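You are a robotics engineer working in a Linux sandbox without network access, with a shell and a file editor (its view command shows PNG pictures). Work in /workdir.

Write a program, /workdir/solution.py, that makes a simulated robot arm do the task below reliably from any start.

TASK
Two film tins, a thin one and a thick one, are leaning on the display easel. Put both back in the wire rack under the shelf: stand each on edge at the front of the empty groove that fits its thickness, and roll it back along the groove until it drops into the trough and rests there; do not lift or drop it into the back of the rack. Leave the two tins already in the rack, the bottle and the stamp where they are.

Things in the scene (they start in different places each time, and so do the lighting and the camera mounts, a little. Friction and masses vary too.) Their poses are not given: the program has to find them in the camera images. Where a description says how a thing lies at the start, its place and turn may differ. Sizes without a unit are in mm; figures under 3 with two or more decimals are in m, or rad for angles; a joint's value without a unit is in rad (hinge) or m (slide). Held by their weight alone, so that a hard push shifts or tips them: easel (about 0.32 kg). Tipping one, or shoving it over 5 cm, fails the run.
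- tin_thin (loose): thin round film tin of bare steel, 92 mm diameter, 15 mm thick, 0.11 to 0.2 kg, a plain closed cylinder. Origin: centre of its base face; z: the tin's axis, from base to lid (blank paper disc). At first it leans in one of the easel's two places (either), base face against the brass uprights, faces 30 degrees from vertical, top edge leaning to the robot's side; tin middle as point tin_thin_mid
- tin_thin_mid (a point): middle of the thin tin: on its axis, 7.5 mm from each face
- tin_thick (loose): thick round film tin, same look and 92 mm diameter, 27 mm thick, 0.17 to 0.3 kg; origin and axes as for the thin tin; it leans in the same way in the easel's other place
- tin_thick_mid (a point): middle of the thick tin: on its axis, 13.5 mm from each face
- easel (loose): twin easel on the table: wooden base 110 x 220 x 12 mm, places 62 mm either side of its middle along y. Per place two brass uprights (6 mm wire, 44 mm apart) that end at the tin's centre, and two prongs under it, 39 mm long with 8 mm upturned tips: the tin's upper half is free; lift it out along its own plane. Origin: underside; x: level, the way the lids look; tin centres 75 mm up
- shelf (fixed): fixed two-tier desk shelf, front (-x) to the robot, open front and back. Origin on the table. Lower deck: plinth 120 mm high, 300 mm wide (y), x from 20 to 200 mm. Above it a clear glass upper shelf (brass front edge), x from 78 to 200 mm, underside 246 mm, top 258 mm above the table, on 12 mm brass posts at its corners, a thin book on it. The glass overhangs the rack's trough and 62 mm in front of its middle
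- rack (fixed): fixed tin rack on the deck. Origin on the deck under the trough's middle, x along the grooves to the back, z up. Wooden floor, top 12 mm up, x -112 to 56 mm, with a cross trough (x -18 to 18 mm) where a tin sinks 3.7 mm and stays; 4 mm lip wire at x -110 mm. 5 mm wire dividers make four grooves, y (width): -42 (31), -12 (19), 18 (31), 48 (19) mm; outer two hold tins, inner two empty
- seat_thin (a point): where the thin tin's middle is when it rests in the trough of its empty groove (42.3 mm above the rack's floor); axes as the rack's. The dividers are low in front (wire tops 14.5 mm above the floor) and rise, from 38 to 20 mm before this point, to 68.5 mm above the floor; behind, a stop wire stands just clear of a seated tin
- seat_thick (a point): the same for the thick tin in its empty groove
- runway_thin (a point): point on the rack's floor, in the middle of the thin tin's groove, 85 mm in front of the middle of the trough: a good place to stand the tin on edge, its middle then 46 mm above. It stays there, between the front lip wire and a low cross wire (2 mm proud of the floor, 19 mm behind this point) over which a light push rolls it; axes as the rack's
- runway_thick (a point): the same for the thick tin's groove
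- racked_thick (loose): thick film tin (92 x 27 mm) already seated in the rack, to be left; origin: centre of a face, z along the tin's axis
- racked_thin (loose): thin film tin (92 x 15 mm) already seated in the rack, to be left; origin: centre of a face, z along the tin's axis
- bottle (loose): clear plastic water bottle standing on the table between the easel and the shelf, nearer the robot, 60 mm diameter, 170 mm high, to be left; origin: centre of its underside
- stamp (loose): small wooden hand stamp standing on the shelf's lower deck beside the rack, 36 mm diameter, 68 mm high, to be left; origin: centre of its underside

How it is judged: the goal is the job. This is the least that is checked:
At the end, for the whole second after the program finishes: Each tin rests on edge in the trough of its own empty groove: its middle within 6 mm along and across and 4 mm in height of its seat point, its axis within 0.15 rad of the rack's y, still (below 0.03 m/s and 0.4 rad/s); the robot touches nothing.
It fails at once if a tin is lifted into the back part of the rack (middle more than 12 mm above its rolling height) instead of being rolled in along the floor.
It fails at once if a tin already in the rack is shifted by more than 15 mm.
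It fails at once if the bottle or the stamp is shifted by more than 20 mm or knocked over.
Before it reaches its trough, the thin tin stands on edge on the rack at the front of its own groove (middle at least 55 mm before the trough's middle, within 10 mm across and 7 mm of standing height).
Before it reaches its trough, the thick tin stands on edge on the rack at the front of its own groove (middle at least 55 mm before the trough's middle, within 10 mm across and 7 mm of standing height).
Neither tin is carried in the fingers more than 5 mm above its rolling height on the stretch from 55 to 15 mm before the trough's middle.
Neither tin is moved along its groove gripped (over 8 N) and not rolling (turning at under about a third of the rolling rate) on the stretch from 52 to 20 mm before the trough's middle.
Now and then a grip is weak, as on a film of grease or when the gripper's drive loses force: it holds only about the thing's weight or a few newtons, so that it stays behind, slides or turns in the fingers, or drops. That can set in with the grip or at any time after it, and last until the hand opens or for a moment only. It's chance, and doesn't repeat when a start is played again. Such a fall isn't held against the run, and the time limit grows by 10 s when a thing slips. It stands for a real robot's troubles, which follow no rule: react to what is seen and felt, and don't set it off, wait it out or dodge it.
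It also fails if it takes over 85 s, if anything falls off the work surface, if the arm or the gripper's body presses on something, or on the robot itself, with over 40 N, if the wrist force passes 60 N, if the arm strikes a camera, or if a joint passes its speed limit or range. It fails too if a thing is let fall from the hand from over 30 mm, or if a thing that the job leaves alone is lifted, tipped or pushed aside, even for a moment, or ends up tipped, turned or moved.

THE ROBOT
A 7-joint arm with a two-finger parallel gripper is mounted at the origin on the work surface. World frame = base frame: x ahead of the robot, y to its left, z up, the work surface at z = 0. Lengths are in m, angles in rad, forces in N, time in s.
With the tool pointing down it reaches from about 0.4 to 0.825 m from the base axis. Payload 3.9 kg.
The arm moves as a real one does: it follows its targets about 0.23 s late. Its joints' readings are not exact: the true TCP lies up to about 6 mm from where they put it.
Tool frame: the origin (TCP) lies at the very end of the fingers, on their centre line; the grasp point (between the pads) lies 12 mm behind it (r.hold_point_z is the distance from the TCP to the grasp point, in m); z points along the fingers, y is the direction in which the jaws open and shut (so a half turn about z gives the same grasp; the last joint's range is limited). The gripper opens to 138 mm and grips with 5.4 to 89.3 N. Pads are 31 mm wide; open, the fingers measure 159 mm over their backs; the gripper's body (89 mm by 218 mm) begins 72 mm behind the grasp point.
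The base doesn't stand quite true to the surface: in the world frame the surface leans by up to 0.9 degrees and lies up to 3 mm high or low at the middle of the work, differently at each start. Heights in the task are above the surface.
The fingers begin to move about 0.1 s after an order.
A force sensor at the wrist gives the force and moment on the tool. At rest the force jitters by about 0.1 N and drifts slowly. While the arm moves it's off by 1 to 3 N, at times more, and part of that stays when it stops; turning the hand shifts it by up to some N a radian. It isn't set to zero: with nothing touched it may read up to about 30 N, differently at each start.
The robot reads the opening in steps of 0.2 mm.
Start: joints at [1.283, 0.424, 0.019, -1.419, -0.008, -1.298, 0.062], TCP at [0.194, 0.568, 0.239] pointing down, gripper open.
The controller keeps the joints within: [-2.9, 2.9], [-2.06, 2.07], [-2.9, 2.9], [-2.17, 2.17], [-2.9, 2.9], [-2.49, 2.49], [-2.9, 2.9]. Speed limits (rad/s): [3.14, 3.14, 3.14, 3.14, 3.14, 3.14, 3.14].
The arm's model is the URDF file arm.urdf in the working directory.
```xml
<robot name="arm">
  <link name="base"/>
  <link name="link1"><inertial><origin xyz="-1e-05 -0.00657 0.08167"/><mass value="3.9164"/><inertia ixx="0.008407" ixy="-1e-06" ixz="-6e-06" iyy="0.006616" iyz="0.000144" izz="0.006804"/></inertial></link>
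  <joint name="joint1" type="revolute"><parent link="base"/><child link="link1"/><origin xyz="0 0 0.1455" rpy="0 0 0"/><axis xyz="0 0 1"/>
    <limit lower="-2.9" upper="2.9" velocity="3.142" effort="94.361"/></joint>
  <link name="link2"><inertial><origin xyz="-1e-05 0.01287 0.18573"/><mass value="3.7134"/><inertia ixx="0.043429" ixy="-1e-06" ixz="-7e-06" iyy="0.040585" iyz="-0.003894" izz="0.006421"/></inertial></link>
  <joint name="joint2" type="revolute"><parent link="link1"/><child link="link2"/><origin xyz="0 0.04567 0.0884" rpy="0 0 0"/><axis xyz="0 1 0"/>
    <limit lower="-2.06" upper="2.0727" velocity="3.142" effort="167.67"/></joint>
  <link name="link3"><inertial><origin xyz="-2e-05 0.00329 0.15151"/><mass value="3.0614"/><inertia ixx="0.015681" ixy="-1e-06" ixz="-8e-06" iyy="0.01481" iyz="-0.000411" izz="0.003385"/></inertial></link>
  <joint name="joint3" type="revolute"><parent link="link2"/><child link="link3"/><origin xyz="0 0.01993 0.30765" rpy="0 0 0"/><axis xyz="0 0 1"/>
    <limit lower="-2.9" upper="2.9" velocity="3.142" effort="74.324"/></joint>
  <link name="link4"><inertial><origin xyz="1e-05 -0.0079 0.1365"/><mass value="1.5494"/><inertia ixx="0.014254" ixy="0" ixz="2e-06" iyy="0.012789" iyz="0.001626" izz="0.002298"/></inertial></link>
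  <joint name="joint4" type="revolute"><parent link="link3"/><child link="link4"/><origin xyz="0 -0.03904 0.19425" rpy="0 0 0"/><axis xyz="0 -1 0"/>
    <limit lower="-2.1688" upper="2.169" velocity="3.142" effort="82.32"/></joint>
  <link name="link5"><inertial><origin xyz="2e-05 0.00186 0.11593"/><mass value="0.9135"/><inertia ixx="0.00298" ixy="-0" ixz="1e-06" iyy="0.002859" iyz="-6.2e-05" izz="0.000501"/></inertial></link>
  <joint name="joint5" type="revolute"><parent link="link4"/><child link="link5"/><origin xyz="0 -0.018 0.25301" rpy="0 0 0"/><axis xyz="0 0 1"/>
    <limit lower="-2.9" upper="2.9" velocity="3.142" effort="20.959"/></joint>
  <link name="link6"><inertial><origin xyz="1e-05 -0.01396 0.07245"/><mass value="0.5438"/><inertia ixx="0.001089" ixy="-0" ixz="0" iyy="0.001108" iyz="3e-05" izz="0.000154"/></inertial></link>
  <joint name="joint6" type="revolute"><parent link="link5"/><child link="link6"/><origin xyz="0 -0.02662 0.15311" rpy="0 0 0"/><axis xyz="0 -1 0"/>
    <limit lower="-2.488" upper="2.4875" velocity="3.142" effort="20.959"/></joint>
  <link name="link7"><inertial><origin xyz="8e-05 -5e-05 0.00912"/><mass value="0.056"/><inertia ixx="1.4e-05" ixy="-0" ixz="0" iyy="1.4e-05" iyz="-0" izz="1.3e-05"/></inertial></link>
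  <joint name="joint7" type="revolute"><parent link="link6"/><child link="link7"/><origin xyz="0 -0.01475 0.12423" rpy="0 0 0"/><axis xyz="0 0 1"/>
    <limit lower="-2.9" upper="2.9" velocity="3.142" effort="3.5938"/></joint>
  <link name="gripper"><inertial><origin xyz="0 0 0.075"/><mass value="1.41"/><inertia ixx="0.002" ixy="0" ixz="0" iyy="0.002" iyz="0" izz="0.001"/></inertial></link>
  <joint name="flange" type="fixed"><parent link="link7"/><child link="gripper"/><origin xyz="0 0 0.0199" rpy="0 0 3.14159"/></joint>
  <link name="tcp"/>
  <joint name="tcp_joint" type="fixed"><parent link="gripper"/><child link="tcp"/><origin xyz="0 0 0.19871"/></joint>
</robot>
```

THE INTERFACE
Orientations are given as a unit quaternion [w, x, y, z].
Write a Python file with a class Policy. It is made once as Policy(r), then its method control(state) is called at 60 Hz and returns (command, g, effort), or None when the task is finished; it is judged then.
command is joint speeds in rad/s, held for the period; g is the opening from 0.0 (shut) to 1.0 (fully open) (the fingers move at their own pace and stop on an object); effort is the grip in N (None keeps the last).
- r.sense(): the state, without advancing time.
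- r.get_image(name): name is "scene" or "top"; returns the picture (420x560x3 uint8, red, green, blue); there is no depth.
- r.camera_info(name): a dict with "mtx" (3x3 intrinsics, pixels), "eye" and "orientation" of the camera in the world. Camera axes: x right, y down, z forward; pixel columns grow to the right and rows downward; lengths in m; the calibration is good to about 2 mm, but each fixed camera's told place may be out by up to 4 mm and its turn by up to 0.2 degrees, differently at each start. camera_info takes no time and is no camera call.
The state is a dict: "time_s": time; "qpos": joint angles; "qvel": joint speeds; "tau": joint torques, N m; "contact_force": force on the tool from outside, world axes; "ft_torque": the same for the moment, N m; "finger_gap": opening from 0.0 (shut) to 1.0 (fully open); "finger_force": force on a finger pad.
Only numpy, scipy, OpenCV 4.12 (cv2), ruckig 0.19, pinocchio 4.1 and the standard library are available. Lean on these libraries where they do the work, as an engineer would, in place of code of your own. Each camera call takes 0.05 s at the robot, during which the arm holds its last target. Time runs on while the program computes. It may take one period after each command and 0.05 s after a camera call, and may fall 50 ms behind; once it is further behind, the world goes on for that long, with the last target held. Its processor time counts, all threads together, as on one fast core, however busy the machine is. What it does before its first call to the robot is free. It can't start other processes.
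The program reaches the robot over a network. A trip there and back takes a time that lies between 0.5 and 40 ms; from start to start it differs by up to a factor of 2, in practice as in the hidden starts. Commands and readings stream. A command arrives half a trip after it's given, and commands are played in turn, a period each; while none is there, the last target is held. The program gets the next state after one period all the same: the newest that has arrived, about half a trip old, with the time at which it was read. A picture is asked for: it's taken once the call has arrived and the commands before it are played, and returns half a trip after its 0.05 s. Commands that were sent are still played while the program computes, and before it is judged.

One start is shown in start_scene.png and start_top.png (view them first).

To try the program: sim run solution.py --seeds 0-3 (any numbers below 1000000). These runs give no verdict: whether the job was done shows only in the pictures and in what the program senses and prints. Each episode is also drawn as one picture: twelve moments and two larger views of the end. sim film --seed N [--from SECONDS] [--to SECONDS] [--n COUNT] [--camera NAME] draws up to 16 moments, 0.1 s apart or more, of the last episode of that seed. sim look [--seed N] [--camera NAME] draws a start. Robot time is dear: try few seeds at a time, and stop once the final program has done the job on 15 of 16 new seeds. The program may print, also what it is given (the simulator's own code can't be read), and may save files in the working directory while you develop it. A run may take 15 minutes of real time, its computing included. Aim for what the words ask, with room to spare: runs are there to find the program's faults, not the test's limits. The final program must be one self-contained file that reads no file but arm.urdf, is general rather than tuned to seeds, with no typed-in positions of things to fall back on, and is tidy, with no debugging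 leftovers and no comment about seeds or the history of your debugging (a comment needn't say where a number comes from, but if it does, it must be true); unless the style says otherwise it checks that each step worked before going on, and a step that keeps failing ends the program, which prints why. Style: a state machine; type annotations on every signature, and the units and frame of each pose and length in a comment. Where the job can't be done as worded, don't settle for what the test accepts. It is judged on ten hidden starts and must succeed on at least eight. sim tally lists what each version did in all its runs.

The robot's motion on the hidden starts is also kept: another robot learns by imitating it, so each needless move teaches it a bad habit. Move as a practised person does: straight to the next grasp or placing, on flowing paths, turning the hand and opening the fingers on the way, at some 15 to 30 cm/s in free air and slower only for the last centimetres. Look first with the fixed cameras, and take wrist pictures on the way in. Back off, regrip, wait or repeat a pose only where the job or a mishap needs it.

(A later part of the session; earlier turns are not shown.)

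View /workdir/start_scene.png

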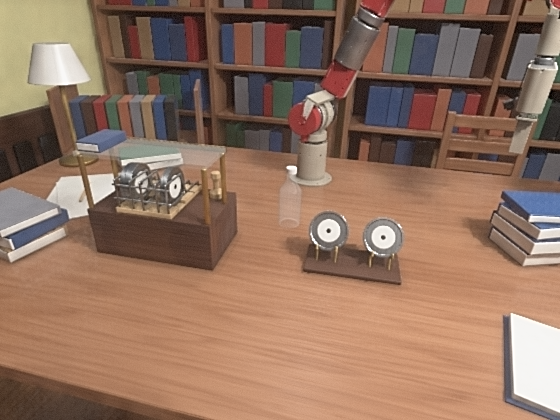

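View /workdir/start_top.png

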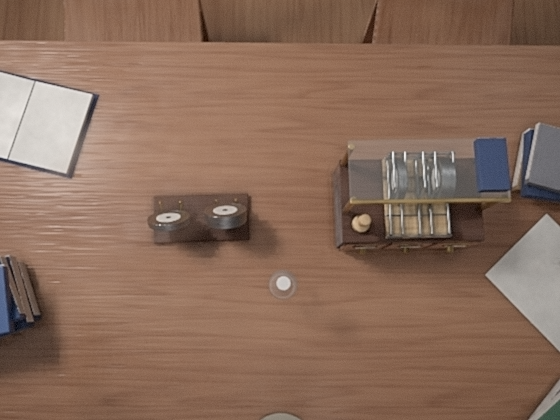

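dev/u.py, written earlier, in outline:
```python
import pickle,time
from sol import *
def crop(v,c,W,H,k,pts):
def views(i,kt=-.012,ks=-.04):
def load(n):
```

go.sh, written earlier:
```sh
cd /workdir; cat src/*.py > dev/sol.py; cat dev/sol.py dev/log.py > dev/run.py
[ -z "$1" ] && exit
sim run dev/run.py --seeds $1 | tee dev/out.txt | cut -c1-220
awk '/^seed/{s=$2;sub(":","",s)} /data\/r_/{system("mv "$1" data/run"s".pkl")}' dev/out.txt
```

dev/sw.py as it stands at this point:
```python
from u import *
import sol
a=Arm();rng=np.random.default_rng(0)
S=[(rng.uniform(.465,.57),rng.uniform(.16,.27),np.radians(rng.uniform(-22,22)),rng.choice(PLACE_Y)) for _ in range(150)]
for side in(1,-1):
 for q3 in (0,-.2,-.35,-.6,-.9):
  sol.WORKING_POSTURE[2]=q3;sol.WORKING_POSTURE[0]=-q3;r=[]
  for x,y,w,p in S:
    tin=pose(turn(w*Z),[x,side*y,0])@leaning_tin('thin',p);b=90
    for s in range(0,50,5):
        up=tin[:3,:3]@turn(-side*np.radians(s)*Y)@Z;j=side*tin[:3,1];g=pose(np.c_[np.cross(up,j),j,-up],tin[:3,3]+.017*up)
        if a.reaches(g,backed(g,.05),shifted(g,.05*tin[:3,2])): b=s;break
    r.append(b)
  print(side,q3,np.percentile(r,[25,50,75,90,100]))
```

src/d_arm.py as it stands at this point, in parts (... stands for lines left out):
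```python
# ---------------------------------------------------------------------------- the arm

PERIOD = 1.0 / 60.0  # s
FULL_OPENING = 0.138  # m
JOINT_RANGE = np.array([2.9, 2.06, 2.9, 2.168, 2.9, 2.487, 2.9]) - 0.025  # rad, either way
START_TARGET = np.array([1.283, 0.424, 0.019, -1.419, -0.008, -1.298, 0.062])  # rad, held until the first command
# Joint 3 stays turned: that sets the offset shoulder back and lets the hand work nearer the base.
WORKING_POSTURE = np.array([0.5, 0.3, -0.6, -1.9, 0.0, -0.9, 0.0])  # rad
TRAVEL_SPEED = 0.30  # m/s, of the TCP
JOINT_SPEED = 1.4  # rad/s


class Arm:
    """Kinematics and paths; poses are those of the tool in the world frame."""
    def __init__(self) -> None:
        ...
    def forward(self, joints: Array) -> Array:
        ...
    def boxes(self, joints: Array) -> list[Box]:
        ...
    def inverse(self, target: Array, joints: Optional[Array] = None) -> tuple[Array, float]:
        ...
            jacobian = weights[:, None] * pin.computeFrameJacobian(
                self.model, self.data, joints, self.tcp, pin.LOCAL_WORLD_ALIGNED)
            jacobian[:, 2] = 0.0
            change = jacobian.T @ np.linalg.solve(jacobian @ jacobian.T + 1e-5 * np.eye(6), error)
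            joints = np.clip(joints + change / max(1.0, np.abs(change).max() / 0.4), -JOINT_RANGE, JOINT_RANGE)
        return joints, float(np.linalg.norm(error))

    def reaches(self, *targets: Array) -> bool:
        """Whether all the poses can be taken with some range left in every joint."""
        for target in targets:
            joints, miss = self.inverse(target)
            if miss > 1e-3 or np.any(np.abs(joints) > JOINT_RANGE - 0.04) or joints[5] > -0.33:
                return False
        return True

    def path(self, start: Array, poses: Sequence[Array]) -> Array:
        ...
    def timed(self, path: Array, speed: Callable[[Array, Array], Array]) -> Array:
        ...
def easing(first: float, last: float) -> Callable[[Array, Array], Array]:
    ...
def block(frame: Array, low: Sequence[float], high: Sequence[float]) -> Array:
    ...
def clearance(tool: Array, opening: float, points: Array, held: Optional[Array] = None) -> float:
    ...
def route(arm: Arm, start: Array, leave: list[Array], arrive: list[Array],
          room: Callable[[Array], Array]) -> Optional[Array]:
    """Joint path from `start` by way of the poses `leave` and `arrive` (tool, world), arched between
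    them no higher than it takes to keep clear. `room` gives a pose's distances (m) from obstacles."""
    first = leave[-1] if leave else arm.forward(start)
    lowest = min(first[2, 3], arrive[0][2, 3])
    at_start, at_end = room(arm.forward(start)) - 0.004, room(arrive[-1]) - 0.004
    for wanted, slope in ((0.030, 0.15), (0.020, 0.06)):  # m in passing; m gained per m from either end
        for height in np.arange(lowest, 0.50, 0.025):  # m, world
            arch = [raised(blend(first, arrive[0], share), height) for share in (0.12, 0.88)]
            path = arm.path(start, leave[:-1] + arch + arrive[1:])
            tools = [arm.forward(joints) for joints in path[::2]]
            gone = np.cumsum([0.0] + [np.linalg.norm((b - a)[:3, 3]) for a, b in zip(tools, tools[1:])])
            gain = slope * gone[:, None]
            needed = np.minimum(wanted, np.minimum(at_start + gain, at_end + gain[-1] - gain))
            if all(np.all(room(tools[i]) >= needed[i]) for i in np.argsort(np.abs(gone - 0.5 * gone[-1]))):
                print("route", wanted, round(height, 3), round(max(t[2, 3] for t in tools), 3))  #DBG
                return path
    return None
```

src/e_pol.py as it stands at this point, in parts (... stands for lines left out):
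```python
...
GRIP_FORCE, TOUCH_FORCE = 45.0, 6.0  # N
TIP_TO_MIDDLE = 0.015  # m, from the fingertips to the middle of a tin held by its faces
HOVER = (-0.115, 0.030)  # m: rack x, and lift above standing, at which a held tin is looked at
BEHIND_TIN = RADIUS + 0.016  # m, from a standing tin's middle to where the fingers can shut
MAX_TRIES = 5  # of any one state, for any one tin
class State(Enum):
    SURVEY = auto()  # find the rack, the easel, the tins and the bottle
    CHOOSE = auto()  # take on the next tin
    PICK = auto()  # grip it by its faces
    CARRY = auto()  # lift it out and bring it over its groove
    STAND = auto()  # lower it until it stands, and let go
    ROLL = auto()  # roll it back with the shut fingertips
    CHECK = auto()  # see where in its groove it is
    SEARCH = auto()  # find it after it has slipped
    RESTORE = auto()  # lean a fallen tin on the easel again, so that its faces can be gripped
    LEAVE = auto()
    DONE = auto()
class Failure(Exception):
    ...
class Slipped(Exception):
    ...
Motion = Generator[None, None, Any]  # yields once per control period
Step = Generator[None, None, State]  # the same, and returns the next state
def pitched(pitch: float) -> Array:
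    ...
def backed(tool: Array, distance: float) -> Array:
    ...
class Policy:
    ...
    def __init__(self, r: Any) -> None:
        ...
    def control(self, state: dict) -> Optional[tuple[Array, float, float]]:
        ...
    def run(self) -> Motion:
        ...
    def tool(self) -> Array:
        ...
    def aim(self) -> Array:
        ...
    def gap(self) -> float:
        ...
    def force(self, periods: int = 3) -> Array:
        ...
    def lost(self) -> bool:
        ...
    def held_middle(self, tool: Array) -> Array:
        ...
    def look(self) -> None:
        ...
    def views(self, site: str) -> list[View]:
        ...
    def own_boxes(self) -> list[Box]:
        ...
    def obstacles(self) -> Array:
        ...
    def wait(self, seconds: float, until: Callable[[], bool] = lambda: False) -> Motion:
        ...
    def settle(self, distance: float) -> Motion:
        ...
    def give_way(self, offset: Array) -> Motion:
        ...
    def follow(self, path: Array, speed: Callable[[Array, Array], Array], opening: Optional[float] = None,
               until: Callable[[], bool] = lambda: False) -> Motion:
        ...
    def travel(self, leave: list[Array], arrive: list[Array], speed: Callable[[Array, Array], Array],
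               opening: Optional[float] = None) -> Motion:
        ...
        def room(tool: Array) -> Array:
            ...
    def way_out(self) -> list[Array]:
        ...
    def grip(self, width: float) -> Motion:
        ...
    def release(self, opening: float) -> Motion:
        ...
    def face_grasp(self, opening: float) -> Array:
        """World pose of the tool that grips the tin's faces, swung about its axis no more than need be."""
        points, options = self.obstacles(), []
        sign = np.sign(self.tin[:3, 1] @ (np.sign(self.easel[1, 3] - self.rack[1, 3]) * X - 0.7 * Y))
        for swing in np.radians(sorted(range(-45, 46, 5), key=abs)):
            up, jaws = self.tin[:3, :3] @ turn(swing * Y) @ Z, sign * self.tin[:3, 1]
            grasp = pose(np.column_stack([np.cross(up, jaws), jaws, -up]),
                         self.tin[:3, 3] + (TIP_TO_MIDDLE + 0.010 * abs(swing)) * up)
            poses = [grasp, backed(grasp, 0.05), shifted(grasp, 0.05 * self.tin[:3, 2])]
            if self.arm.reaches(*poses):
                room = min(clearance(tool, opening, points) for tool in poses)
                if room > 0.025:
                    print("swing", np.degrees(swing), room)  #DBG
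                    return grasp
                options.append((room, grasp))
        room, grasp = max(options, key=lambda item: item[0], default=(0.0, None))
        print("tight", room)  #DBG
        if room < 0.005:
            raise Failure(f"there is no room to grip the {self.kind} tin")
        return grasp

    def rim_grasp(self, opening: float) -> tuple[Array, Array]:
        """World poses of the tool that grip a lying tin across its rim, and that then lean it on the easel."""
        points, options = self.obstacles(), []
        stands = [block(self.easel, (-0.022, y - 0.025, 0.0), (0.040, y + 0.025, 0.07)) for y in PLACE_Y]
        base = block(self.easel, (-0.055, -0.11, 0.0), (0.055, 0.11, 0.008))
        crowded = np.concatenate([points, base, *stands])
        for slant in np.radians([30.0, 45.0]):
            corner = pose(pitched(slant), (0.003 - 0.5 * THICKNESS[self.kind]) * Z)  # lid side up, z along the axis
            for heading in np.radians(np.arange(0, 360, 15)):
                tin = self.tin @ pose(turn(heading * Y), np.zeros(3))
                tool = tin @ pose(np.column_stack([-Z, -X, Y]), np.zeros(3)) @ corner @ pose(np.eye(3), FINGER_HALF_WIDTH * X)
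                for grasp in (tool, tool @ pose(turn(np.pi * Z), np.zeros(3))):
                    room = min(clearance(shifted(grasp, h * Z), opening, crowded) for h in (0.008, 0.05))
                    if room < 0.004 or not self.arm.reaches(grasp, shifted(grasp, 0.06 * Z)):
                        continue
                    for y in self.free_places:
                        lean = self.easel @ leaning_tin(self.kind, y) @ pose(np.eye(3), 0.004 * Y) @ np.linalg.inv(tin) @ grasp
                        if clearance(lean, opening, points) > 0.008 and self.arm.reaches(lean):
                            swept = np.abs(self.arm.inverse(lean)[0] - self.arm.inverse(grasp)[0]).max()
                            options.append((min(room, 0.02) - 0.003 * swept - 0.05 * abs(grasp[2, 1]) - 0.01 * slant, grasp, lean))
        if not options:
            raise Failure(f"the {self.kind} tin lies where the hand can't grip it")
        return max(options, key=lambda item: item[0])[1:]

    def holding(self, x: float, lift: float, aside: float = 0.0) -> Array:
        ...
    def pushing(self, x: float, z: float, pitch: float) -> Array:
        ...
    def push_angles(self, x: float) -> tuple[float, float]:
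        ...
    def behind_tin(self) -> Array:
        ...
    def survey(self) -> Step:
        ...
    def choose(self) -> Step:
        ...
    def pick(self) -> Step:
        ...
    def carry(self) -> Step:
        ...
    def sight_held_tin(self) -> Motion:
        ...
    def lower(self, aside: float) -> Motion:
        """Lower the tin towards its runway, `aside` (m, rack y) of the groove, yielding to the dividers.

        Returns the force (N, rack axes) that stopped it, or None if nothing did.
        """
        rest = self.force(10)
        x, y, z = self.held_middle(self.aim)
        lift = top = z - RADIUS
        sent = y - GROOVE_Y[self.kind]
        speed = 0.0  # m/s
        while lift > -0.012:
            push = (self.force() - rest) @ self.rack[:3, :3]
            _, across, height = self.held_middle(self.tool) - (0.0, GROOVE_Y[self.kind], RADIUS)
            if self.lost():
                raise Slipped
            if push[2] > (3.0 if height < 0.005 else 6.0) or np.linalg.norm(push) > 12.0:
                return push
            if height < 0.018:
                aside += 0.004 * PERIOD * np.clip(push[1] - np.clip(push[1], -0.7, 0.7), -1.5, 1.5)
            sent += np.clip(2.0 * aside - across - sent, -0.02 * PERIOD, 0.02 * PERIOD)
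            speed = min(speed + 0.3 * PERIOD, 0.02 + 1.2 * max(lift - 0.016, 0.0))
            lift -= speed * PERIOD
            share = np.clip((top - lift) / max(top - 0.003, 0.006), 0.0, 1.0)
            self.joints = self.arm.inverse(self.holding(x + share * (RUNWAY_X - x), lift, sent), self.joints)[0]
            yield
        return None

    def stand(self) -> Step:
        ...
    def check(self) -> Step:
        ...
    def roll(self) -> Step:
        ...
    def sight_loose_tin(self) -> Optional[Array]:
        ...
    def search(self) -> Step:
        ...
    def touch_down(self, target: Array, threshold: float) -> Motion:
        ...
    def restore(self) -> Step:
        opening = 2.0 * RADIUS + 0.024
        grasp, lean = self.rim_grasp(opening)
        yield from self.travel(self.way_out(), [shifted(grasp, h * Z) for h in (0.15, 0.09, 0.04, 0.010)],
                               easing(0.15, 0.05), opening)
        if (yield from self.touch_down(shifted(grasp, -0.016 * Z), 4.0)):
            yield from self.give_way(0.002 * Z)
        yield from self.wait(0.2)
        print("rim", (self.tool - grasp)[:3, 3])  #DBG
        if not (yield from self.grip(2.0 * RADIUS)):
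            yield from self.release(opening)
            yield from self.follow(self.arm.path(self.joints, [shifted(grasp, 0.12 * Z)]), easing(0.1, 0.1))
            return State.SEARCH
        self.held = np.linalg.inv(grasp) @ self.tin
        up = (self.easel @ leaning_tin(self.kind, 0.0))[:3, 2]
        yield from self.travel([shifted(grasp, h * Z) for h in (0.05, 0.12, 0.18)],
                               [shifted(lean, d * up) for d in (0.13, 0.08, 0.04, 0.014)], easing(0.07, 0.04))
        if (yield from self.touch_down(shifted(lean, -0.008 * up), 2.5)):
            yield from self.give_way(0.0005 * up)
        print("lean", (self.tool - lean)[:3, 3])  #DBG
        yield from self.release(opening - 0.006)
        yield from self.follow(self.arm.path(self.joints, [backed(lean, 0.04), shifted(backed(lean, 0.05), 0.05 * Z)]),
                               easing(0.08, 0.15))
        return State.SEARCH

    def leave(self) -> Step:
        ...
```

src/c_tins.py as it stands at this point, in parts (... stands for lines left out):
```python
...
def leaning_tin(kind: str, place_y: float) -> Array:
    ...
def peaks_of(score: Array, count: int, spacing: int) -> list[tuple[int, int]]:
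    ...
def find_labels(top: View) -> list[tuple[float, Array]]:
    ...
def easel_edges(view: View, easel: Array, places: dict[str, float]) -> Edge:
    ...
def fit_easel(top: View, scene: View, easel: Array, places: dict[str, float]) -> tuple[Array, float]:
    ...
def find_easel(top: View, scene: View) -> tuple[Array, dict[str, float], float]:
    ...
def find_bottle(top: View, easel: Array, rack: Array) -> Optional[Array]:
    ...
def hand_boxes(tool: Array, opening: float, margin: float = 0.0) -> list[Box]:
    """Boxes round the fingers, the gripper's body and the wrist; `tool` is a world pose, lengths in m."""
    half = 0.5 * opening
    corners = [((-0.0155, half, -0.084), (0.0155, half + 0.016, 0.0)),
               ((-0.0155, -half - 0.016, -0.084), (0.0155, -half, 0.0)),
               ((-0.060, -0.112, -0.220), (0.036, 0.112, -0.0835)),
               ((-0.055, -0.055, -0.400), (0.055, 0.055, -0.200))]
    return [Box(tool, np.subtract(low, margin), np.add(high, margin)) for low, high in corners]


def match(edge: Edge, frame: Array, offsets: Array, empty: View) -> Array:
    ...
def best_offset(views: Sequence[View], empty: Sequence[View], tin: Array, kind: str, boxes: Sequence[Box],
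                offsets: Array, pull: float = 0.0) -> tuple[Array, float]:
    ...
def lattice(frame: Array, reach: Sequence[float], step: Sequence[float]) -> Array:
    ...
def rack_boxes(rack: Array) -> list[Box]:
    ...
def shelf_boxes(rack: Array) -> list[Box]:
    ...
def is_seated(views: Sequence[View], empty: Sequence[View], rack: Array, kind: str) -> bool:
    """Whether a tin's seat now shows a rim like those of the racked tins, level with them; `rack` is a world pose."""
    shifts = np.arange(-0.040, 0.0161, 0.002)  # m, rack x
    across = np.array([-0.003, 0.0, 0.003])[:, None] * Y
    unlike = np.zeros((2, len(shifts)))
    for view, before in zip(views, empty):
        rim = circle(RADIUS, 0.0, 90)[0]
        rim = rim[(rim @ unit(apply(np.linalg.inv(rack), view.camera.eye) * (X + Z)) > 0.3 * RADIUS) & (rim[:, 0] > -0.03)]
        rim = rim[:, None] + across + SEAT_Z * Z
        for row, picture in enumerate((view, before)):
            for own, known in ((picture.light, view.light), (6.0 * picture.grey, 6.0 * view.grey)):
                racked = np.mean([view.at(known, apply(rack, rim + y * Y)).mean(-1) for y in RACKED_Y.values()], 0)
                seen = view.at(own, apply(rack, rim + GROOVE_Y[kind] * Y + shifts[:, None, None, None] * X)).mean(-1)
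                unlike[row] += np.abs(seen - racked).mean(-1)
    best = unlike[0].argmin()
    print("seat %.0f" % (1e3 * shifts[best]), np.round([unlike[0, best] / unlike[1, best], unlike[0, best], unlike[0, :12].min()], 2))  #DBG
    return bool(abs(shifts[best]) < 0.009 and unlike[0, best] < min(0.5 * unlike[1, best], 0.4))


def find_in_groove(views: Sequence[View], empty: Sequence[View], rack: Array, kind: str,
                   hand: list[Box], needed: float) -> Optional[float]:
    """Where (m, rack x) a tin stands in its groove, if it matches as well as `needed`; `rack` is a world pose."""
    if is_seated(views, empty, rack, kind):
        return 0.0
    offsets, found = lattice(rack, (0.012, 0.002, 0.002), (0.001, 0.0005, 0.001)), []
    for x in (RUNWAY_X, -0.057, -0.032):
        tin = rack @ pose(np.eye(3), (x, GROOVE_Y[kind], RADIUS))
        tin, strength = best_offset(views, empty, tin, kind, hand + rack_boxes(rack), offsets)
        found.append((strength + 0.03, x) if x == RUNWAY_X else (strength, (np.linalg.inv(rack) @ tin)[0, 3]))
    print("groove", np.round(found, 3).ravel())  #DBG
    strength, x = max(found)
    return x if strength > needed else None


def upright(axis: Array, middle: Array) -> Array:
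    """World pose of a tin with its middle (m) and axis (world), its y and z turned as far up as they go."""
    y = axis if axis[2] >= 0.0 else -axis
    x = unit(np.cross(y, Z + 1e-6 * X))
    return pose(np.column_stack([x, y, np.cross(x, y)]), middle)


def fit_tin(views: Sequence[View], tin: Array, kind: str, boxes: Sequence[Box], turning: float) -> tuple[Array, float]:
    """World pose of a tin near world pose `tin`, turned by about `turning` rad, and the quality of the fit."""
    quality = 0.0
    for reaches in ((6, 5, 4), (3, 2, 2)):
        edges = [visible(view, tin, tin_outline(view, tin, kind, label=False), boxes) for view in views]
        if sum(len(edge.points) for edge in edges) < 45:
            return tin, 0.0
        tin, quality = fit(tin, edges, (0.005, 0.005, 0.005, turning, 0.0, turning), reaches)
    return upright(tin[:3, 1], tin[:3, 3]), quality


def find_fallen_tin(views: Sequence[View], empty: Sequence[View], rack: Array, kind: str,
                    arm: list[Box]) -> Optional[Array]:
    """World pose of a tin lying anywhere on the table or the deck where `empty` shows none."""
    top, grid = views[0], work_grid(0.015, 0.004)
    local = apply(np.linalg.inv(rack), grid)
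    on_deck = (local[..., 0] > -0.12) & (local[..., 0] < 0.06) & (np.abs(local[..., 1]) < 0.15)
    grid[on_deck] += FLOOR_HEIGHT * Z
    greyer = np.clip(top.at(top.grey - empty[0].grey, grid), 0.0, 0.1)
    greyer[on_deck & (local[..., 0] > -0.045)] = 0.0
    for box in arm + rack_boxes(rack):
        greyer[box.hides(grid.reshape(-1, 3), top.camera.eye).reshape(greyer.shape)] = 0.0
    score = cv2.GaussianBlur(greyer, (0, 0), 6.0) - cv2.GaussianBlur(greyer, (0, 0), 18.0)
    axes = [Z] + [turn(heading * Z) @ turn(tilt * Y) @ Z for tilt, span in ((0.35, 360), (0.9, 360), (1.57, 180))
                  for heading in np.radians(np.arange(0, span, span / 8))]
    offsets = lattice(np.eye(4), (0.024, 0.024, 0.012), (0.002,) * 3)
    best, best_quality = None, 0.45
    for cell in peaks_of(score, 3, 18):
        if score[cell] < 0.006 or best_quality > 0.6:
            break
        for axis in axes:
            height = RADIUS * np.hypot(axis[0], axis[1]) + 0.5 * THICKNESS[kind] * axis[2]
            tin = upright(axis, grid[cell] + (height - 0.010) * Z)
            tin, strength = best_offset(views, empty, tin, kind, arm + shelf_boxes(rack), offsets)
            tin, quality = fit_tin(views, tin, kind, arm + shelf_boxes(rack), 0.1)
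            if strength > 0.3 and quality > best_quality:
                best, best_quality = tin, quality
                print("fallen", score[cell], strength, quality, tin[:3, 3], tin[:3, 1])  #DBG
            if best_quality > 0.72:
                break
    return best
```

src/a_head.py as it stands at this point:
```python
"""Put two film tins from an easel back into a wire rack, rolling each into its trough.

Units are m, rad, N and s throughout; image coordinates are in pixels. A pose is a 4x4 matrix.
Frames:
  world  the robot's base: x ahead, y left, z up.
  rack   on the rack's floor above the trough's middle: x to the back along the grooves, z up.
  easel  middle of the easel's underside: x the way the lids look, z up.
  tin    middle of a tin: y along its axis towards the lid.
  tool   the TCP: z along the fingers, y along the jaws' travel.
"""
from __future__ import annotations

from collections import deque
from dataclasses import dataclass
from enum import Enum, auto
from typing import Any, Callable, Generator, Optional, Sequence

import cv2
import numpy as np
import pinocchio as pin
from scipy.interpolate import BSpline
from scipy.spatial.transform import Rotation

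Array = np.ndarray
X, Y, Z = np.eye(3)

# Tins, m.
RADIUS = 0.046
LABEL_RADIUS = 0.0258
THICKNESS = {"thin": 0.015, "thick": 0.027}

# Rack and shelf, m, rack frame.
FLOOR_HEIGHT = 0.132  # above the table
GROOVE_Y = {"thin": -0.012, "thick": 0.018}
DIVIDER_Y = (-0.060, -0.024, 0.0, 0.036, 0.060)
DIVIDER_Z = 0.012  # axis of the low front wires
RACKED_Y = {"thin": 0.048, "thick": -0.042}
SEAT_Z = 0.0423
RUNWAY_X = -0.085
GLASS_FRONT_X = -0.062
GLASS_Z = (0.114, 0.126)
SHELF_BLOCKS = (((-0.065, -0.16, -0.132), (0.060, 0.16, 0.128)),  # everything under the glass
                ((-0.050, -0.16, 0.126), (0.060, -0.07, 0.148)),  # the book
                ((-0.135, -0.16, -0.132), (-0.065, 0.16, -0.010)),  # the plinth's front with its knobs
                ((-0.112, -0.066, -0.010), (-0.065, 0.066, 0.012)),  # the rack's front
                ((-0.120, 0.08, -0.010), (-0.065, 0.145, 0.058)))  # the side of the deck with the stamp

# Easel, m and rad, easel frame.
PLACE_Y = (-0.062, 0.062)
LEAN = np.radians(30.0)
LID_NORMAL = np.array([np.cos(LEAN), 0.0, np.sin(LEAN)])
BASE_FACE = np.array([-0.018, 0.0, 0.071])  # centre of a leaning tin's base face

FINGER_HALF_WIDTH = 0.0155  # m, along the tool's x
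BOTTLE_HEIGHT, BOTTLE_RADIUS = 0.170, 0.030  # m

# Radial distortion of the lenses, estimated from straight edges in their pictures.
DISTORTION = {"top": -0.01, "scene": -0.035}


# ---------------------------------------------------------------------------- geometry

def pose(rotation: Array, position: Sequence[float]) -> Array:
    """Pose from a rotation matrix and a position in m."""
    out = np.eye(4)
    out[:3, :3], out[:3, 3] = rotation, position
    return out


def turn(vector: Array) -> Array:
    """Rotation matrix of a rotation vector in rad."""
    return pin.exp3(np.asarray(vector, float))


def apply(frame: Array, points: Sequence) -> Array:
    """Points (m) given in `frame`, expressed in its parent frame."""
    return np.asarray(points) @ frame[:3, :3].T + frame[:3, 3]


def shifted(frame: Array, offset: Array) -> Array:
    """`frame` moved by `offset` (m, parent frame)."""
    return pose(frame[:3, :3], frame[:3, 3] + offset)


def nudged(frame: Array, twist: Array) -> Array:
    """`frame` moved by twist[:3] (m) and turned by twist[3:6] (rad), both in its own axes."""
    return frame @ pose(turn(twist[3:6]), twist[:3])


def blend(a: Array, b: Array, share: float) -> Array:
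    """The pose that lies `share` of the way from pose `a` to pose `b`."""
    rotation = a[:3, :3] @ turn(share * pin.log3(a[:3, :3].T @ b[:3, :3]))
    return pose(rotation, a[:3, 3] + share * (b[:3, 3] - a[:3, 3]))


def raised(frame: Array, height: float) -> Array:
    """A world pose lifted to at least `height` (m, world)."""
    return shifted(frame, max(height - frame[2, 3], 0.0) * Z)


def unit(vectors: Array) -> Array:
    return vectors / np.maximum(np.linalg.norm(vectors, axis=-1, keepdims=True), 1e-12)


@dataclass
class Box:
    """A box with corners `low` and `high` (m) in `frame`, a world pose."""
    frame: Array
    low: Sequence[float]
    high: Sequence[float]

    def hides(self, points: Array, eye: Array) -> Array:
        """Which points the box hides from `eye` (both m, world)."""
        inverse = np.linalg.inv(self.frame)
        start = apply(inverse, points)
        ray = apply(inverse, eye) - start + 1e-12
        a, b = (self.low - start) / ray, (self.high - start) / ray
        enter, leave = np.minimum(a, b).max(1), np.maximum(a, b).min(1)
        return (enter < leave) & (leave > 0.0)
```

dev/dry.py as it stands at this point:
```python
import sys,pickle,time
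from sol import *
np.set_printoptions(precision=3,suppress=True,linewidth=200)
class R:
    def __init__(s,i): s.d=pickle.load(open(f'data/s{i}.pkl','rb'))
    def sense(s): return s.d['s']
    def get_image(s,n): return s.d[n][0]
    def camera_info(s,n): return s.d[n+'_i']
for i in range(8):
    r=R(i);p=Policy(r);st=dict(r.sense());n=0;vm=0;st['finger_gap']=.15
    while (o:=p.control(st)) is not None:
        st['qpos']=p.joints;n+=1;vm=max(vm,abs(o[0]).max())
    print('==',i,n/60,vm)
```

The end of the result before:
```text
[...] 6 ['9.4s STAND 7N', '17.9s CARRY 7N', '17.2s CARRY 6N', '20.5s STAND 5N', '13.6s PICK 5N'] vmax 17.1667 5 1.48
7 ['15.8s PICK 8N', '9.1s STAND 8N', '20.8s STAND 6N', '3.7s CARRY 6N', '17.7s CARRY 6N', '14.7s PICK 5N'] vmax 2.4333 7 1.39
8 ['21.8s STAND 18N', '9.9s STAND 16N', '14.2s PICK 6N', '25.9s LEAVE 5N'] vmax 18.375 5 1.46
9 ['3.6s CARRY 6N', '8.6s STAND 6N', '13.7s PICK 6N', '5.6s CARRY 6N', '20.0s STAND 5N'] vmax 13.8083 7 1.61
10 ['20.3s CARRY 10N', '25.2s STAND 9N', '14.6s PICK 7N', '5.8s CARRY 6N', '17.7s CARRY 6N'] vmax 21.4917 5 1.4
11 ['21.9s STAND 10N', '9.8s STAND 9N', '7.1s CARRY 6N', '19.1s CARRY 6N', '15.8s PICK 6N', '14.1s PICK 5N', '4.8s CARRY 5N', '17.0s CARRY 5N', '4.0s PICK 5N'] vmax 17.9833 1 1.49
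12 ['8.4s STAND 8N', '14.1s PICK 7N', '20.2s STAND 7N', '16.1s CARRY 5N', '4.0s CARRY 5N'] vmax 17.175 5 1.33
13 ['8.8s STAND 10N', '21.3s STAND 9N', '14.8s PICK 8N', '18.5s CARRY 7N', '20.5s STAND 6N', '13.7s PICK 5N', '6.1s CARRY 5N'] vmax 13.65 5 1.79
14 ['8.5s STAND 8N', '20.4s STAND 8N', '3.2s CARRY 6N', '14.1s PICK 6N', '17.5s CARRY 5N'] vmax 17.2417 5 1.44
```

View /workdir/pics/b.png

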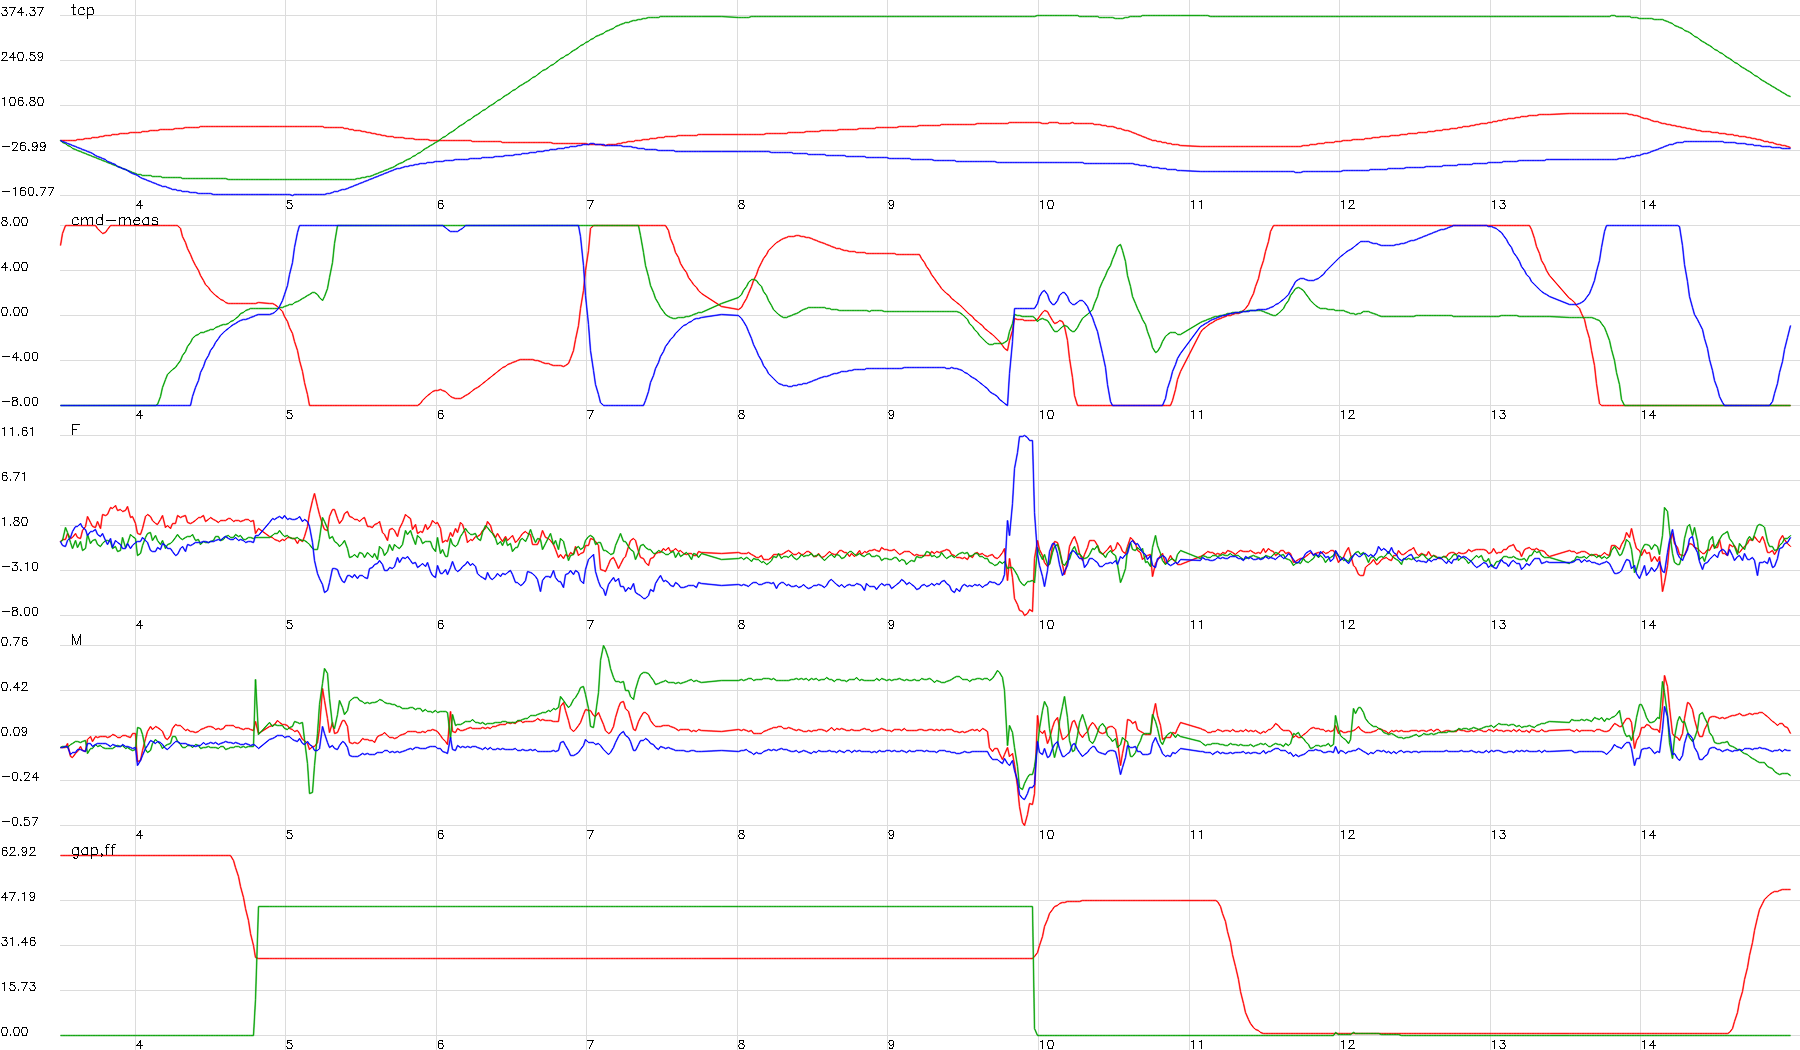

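```bash
cd /workdir; sed -i 's/(0,-.2,-.35,-.6,-.9)/(-.6,-.9,-1.05,-1.2)/; s/range(150)/range(300)/' dev/sw.py; cat >> dev/sw.py <<'E'
  r=[]
  for _ in range(100):
    R=pose(turn(rng.uniform(-.14,.14)*Z),[rng.uniform(.56,.70),-side*rng.uniform(.13,.25),.132])
    p=next((p for p in range(38,0,-2) if a.reaches(*[backed(R@pose(pitched(np.radians(p)),(x,0,z)),.015) for x,z in((-.115,.076),(-.095,.046))])),0)
    l=next((p for p in range(30,0,-3) if a.reaches(R@pose(pitched(np.radians(p)),(-.161,0,.028)))),0);r.append((p,l))
  print('    rack',np.percentile(r,[0,5,25,50],axis=0).T.ravel())
E
python3 dev/sw.py
```

```text
1 -0.6 [ 5. 15. 25. 35. 90.]
    rack [26. 30. 38. 38. 12. 18. 24. 30.]
1 -0.9 [ 0.  5. 15. 30. 90.]
    rack [30. 32. 38. 38. 18. 21. 30. 30.]
1 -1.05 [ 0.  0.  5. 20. 90.]
    rack [30.   35.8  38.   38.   18.   23.85 30.   30.  ]
1 -1.2 [ 0.  0.  0. 10. 90.]
    rack [30. 34. 38. 38. 21. 24. 30. 30.]
-1 -0.6 [ 0.  0.  5. 15. 40.]
    rack [24.  26.  31.5 32.  15.  15.  21.  25.5]
-1 -0.9 [ 0.  0.  0. 10. 35.]
    rack [26. 28. 32. 34. 15. 18. 21. 27.]
-1 -1.05 [ 0.  0.  0. 10. 35.]
    rack [26.   28.   34.   36.   15.   20.85 24.   30.  ]
-1 -1.2 [ 0.  0.  0.  5. 35.]
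    rack [28. 30. 36. 38. 18. 21. 27. 30.]
```

```bash
cd /workdir; python3 - <<'E'
s=open('src/d_arm.py').read()
s=s.replace("[0.5, 0.3, -0.6, -1.9, 0.0, -0.9, 0.0]","[0.9, 0.4, -1.05, -1.9, 0.5, -0.9, 0.0]")
s=s.replace("def reaches(self, *targets: Array) -> bool:","def reaches(self, *targets: Array, ease: float = 1.0) -> bool:").replace("with some range left in every joint.","with range left in every joint and the wrist bent; `ease` scales both.").replace("JOINT_RANGE - 0.04) or joints[5] > -0.33","JOINT_RANGE - 0.04 * ease) or joints[5] > -0.33 * ease")
open('src/d_arm.py','w').write(s)
s=open('src/e_pol.py').read()
s=s.replace("range(-45, 46, 5)","range(-55, 56, 5)").replace('''            if self.arm.reaches(*poses):
                room = min(clearance(tool, opening, points) for tool in poses)
                if room > 0.025:''','''            if self.arm.reaches(*poses, ease=0.2):
                room = min(clearance(tool, opening, points) for tool in poses)
                if room > 0.025 and abs(swing) < 0.8 and self.arm.reaches(*poses):''').replace("options.append((room, grasp))","options.append((min(room, 0.025), grasp))")
s=s.replace("(top - lift) / max(top - 0.003, 0.006), 0.0, 1.0)","(top - lift) / max(top + 0.001, 0.008), 0.0, 1.15)").replace("0.02 + 1.2 * max(lift - 0.016, 0.0))","0.014 + 0.9 * max(lift - 0.002, 0.0))")
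open('src/e_pol.py','w').write(s)
c=open('src/c_tins.py').read()
c=c.replace("min(0.5 * unlike[1, best], 0.4)","min(0.58 * unlike[1, best], 0.4)").replace('''    if is_seated(views, empty, rack, kind):
        return 0.0
''','').replace('''    strength, x = max(found)
''','''    strength, x = max(found)
    if (x != RUNWAY_X or strength < 0.42) and is_seated(views, empty, rack, kind):
        return 0.0
''')
open('src/c_tins.py','w').write(c)
E
cat > dev/fault.py <<'E'

_Q=Policy
class Policy(_Q):
    n=0;biased=False
    def control(s,st):
        o=super().control(st)
        if s.state is State.CARRY or s.n: s.n+=1
        k=DROP.get(int(s.info['top']['eye'][0]*1e6),70)
        if o and k<s.n<k+10: return o[0],0.35,o[2]
        return o
    def sight_held_tin(s):
        r=yield from super().sight_held_tin()
        if not s.places and not s.biased: s.biased=True;s.held=shifted(s.held,BIAS*Y)
        return r
E
sed -i 's,dev/log.py > dev/run.py,dev/log.py $2 > dev/run.py,' dev/go.sh
echo 'DROP={323894:65,324333:85,312541:125};BIAS=0.005' > dev/f1.py; sh dev/go.sh 0-1 "dev/fault.py dev/f1.py"
```

```text
seed 0: ran (13.15 s, 2.49 s of it while the program computed)
  : {'wrist_N': 5.39, 'joint_speed': 0.42}
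  printed:
    survey 0.59 0.68 [0.6307 0.2404 0.1303] [ 0.5078 -0.1806  0.0032] [ 0.378 -0.012  0.17 ]
    swing 0.0 0.05
    route 0.03 0.239 0.246
    route 0.02 0.23 0.246
    The thick tin slipped from the fingers in CARRY.
    6.7 SEARCH
    groove [ 0.214 -0.085  0.184 -0.069  0.161 -0.029]
    seat -2 [1.   0.91 1.  ]
    on easel 0.1722679664012409 [ 0.5087 -0.2398  0.0829] [0.8568 0.0933 0.5071]
    route 0.03 0.217 0.329
    groove [ 0.182 -0.085  0.154 -0.068  0.165 -0.035]
    seat 0 [0.98 0.89 0.98]
    on easel 0.1681001553166481 [ 0.5098 -0.2436  0.0829] [0.8516 0.0919 0.516 ]
    fallen 0.040784676 0.48690512776374817 0.6138871625032398 [0.4752 0.0618 0.0616] [ 0.9069 -0.4156  0.0699]
    groove [ 0.175 -0.085  0.152 -0.045  0.164 -0.035]
    seat -2 [0.98 0.89 0.99]
    on easel 0.16355352255805433 [ 0.5091 -0.2412  0.0838] [0.8512 0.0986 0.5154]
    fallen 0.04088017 0.4838084280490875 0.6116596762565535 [0.4751 0.0613 0.0609] [ 0.9032 -0.4236  0.0696]
    tight 0.014304701933091501
    Stopped in PICK: there is no clear path.
seed 1: ran (7.43 s, 0.53 s of it while the program computed)
  : {'wrist_N': 6.78, 'joint_speed': 0.43}
  printed:
    survey 0.71 0.61 [ 0.6642 -0.1945  0.1282] [0.551  0.2525 0.0003] [ 0.432 -0.016  0.17 ]
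    swing 0.0 0.05
    route 0.03 0.186 0.239
    route 0.03 0.353 0.348
    The thick tin slipped from the fingers in CARRY.
    5.5 SEARCH
    groove [ 0.196 -0.085  0.157 -0.055  0.156 -0.028]
    seat 16 [1.02 1.15 1.17]
    on easel 0.17579498071423993 [0.5517 0.3211 0.0751] [ 0.8585 -0.096   0.5038]
    fallen 0.062172435 0.5981424450874329 0.7469105925544774 [0.6842 0.008  0.0106] [-0.0235 -0.0042  0.9997]
    groove [ 0.202 -0.085  0.153 -0.05   0.154 -0.033]
    seat 16 [1.02 1.15 1.17]
    on easel 0.17201437177073553 [0.5513 0.3212 0.075 ] [ 0.8565 -0.093   0.5077]
    fallen 0.05917383 0.5735635757446289 0.7393729303139011 [0.6846 0.0077 0.0109] [-0.0258 -0.0038  0.9997]
    Stopped in RESTORE: the thick tin lies where the hand can't grip it.
    6.0 RESTORE
2 run
```

```bash
cd /workdir; cat > dev/last.py <<'E'
from u import *
import sys
o=[]
for n in sys.argv[1:]:
    d=pickle.load(open(f'data/run{n}.pkl','rb'));o.append(np.hstack([p[50:350] for p in d['I'][-1]['pics']]))
cv2.imwrite('pics/a.png',cv2.resize(np.vstack(o),None,fx=1.5,fy=1.5,interpolation=cv2.INTER_CUBIC)[...,::-1])
E
python3 dev/last.py 0 1
```

View /workdir/pics/a.png

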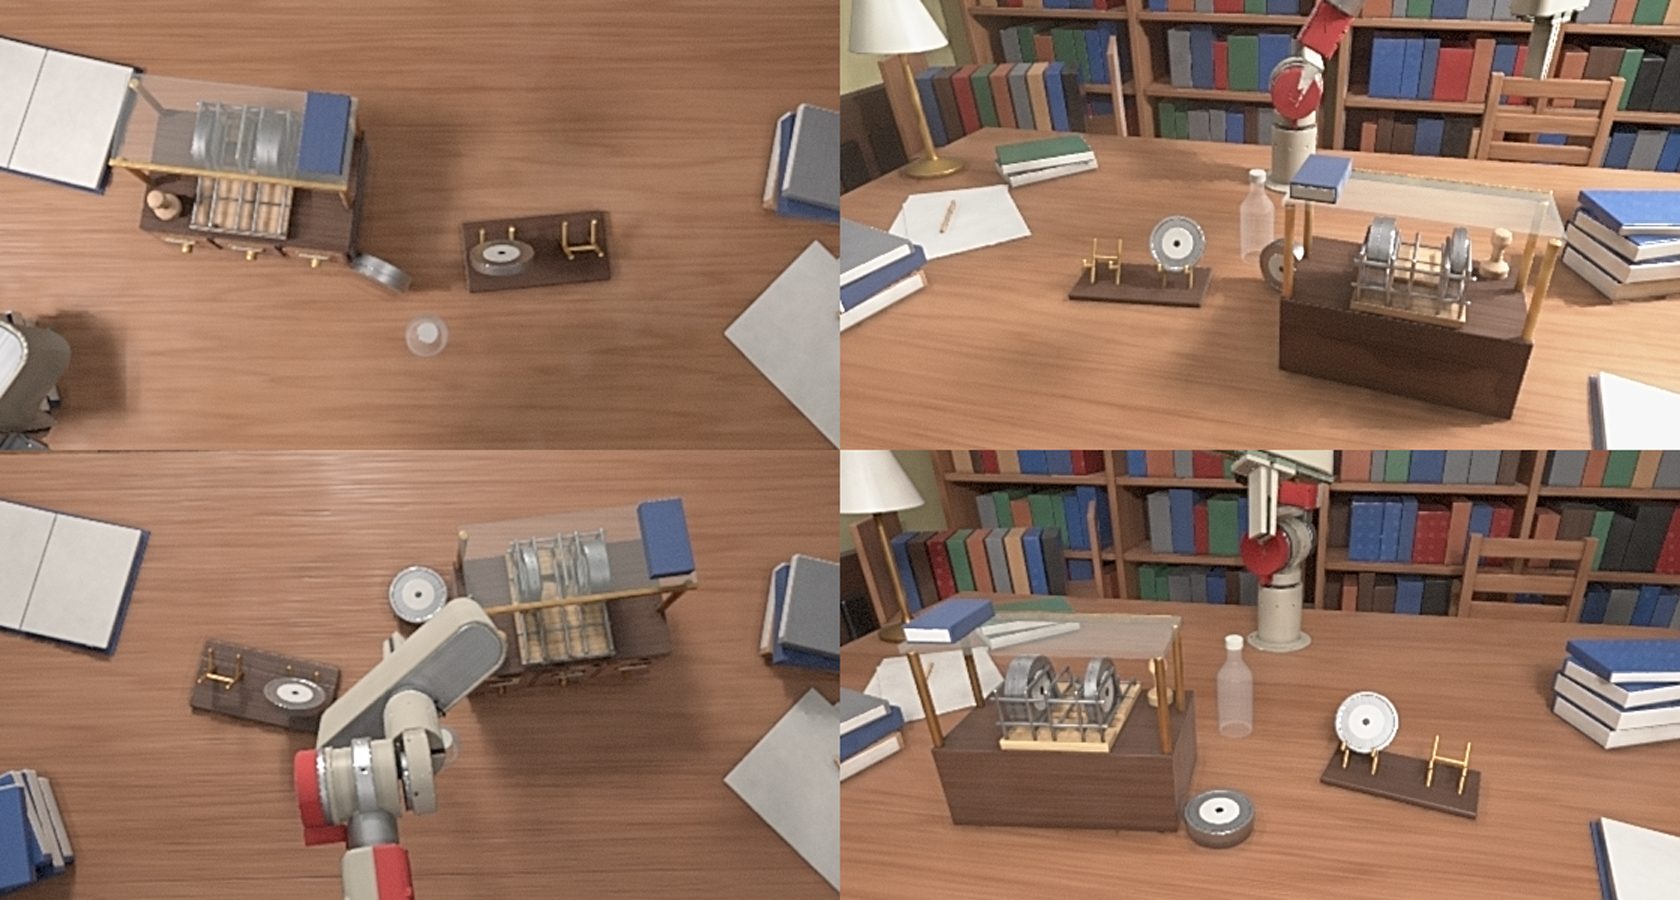

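```bash
cd /workdir; python3 - <<'E'
s=open('src/d_arm.py').read()
s=s.replace("((0.030, 0.15), (0.020, 0.06)):  # m in passing; m gained per m from either end","((0.030, 0.15), (0.025, 0.06), (0.010, 0.0)):  # m in passing; gain from either end")
open('src/d_arm.py','w').write(s)
c=open('src/c_tins.py').read()
c=c.replace("half + 0.016","half + 0.012").replace("half - 0.016","half - 0.012")
c=c.replace("(0.024, 0.024, 0.012), (0.002,) * 3","(0.030, 0.030, 0.008), (0.002,) * 3").replace("(height - 0.010) * Z","(height - 0.012) * Z")
c=c.replace('''                break
    return best


''','''                break
    if best is not None and not 0.15 < best[2, 1] < 0.995:
        lowest = best[2, 3] - half_height(best[:3, 1], kind) - (rack[2, 3] - FLOOR_HEIGHT)
        error = min((lowest - level for level in (0.0, FLOOR_HEIGHT - 0.012)), key=abs)
        if abs(error) < (0.008 if best[2, 1] > 0.5 else 0.02):  # it rests on the table or the deck
            sight = top.camera.eye - best[:3, 3]
            best = shifted(best, -error * sight / sight[2])
    return best


''').replace('''            height = RADIUS * np.hypot(axis[0], axis[1]) + 0.5 * THICKNESS[kind] * axis[2]
''','').replace("(height - 0.012)","(half_height(axis, kind) - 0.012)").replace("def fit_tin(",'''def half_height(axis: Array, kind: str) -> float:
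    """Height (m) of a tin's middle above its lowest point, for an upward axis (world)."""
    return RADIUS * np.hypot(axis[0], axis[1]) + 0.5 * THICKNESS[kind] * axis[2]


def fit_tin(''')
open('src/c_tins.py','w').write(c)
s=open('src/e_pol.py').read()
s=s.replace("clearance(lean, opening, points) > 0.008","clearance(lean, opening - 0.008, points) > 0.005").replace("self.release(opening - 0.006)","self.release(opening - 0.008)")
s=s.replace("poses = [grasp, backed(grasp, 0.05), shifted(grasp, 0.05 * self.tin[:3, 2])]","poses = [grasp, backed(grasp, 0.05), shifted(grasp, 0.05 * self.tin[:3, 2])]")
s=s.replace("        points, options = self.obstacles(), []\n        sign = np.sign(self.tin[:3, 1] @ (np.sign(self.easel[1, 3] - self.rack[1, 3]) * X - 0.7 * Y))\n        for swing in np.radians(sorted(range(-55, 56, 5), key=abs)):",
"        points, options = self.obstacles(), []\n        usual = np.sign(self.tin[:3, 1] @ (np.sign(self.easel[1, 3] - self.rack[1, 3]) * X - 0.7 * Y))\n        for sign, swing in product((usual, -usual), np.radians(sorted(range(-55, 56, 5), key=abs))):")
s=s.replace('''        stands = [block(self.easel, (-0.022, y - 0.025, 0.0), (0.040, y + 0.025, 0.07)) for y in PLACE_Y]
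        base = block(self.easel, (-0.055, -0.11, 0.0), (0.055, 0.11, 0.008))
        crowded = np.concatenate([points, base, *stands])
''','''        crowded = np.concatenate([points, *(block(self.easel, low, high) for low, high in EASEL_BLOCKS)])
''')
s=s.replace("options.append((min(room, 0.025), grasp))","options.append((min(room, 0.025), grasp))")
open('src/e_pol.py','w').write(s)
h=open('src/a_head.py').read()
h=h.replace("from typing","from itertools import product\nfrom typing").replace("tin's base face\n","""tin's base face
EASEL_BLOCKS = (((-0.055, -0.11, 0.0), (0.055, 0.11, 0.010)),  # the base, then the two wire stands
                *(((-0.022, y - 0.025, 0.0), (0.040, y + 0.025, 0.07)) for y in PLACE_Y))
""")
open('src/a_head.py','w').write(h)
E
sh dev/go.sh; grep -v '#DBG' dev/sol.py > dev/quiet.py; cat > dev/dry.py <<'E'
import sys,pickle,time,collections
from quiet import *
np.set_printoptions(precision=3,suppress=True,linewidth=200)
class R:
    def __init__(s,i): s.d=pickle.load(open(f'data/s{i}.pkl','rb'))
    def sense(s): return dict(s.d['s'])
    def get_image(s,n): return s.d[n][0]
    def camera_info(s,n): return s.d[n+'_i']
def go(p,g,w):
    lo=1
    for _ in g:
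        p.now.update(qpos=p.joints,finger_gap=max(p.opening,w)/.138,finger_force=45.);p.forces.append(np.zeros(3))
rng=np.random.default_rng(1);C=collections.Counter()
for i in range(8):
    p=Policy(R(i));go(p,p.survey(),0);go(p,p.choose(),0);th=THICKNESS[p.kind]
    for k in range(14):
        flat=k%2==0
        while 1:
            c=np.array([rng.uniform(.36,.72),rng.uniform(-.35,.35),0.03]);e=apply(np.linalg.inv(p.easel),c)
            if np.linalg.norm(p.obstacles()-c,axis=1).min()>.05 and (abs(e[0])>.1 or abs(e[1])>.155): break
        T=upright(Z if flat else turn(rng.uniform(0,6.3)*Z)@X,[*c[:2],th/2 if flat else .046])
        if (i,k)==(0,1): T=upright(unit(np.array([.9,-.42,.02])),[.477,.062,.046])
        if (i,k)==(1,0): T=upright(Z,[.684,.008,.011])
        p.tin=T;p.held=None;p.joints=p.arm.inverse(pose(pitched(.2),[.45,0,.33]))[0];p.opening=0;go(p,p.wait(.1),0);t0=time.process_time()
        try:
            if flat: st='r';go(p,p.restore(),.092)
            else: st='p';go(p,p.pick(),th);st='c';go(p,p.carry(),th)
            r='ok'
        except Failure as f: r=st+str(f)[-18:];print(i,k,T[:3,3],r)
        C[flat,r]+=1
print(C)
E
OMP_NUM_THREADS=1 python3 dev/dry.py
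```

```text
0 5 [0.418 0.329 0.046] pgrip the thick tin
0 6 [0.402 0.086 0.013] rhand can't grip it
1 5 [ 0.448 -0.17   0.046] pgrip the thick tin
1 13 [0.61  0.015 0.046] pgrip the thick tin
3 2 [ 0.408 -0.079  0.007] rhand can't grip it
3 8 [0.558 0.04  0.007] rhand can't grip it
3 9 [ 0.38  -0.08   0.046] p grip the thin tin
3 13 [ 0.361 -0.094  0.046] p grip the thin tin
4 2 [ 0.535 -0.087  0.007] rhand can't grip it
4 5 [ 0.556 -0.051  0.046] p grip the thin tin
4 8 [ 0.458 -0.149  0.007] rhand can't grip it
4 13 [ 0.605 -0.042  0.046] ce is no clear path
5 0 [0.501 0.023 0.007] rhand can't grip it
5 2 [0.409 0.039 0.007] rhand can't grip it
5 8 [ 0.367 -0.148  0.007] rhand can't grip it
5 9 [ 0.419 -0.132  0.046] p grip the thin tin
5 10 [0.435 0.043 0.007] rhand can't grip it
6 11 [0.481 0.133 0.046] p grip the thin tin
7 4 [0.52  0.056 0.007] rhand can't grip it
7 7 [ 0.448 -0.144  0.046] p grip the thin tin
7 8 [0.556 0.072 0.007] rhand can't grip it
7 13 [ 0.39  -0.129  0.046] p grip the thin tin
Counter({(True, 'ok'): 45, (False, 'ok'): 45, (True, "rhand can't grip it"): 11, (False, 'p grip the thin tin'): 7, (False, 'pgrip the thick tin'): 3, (False, 'ce is no clear path'): 1})
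```

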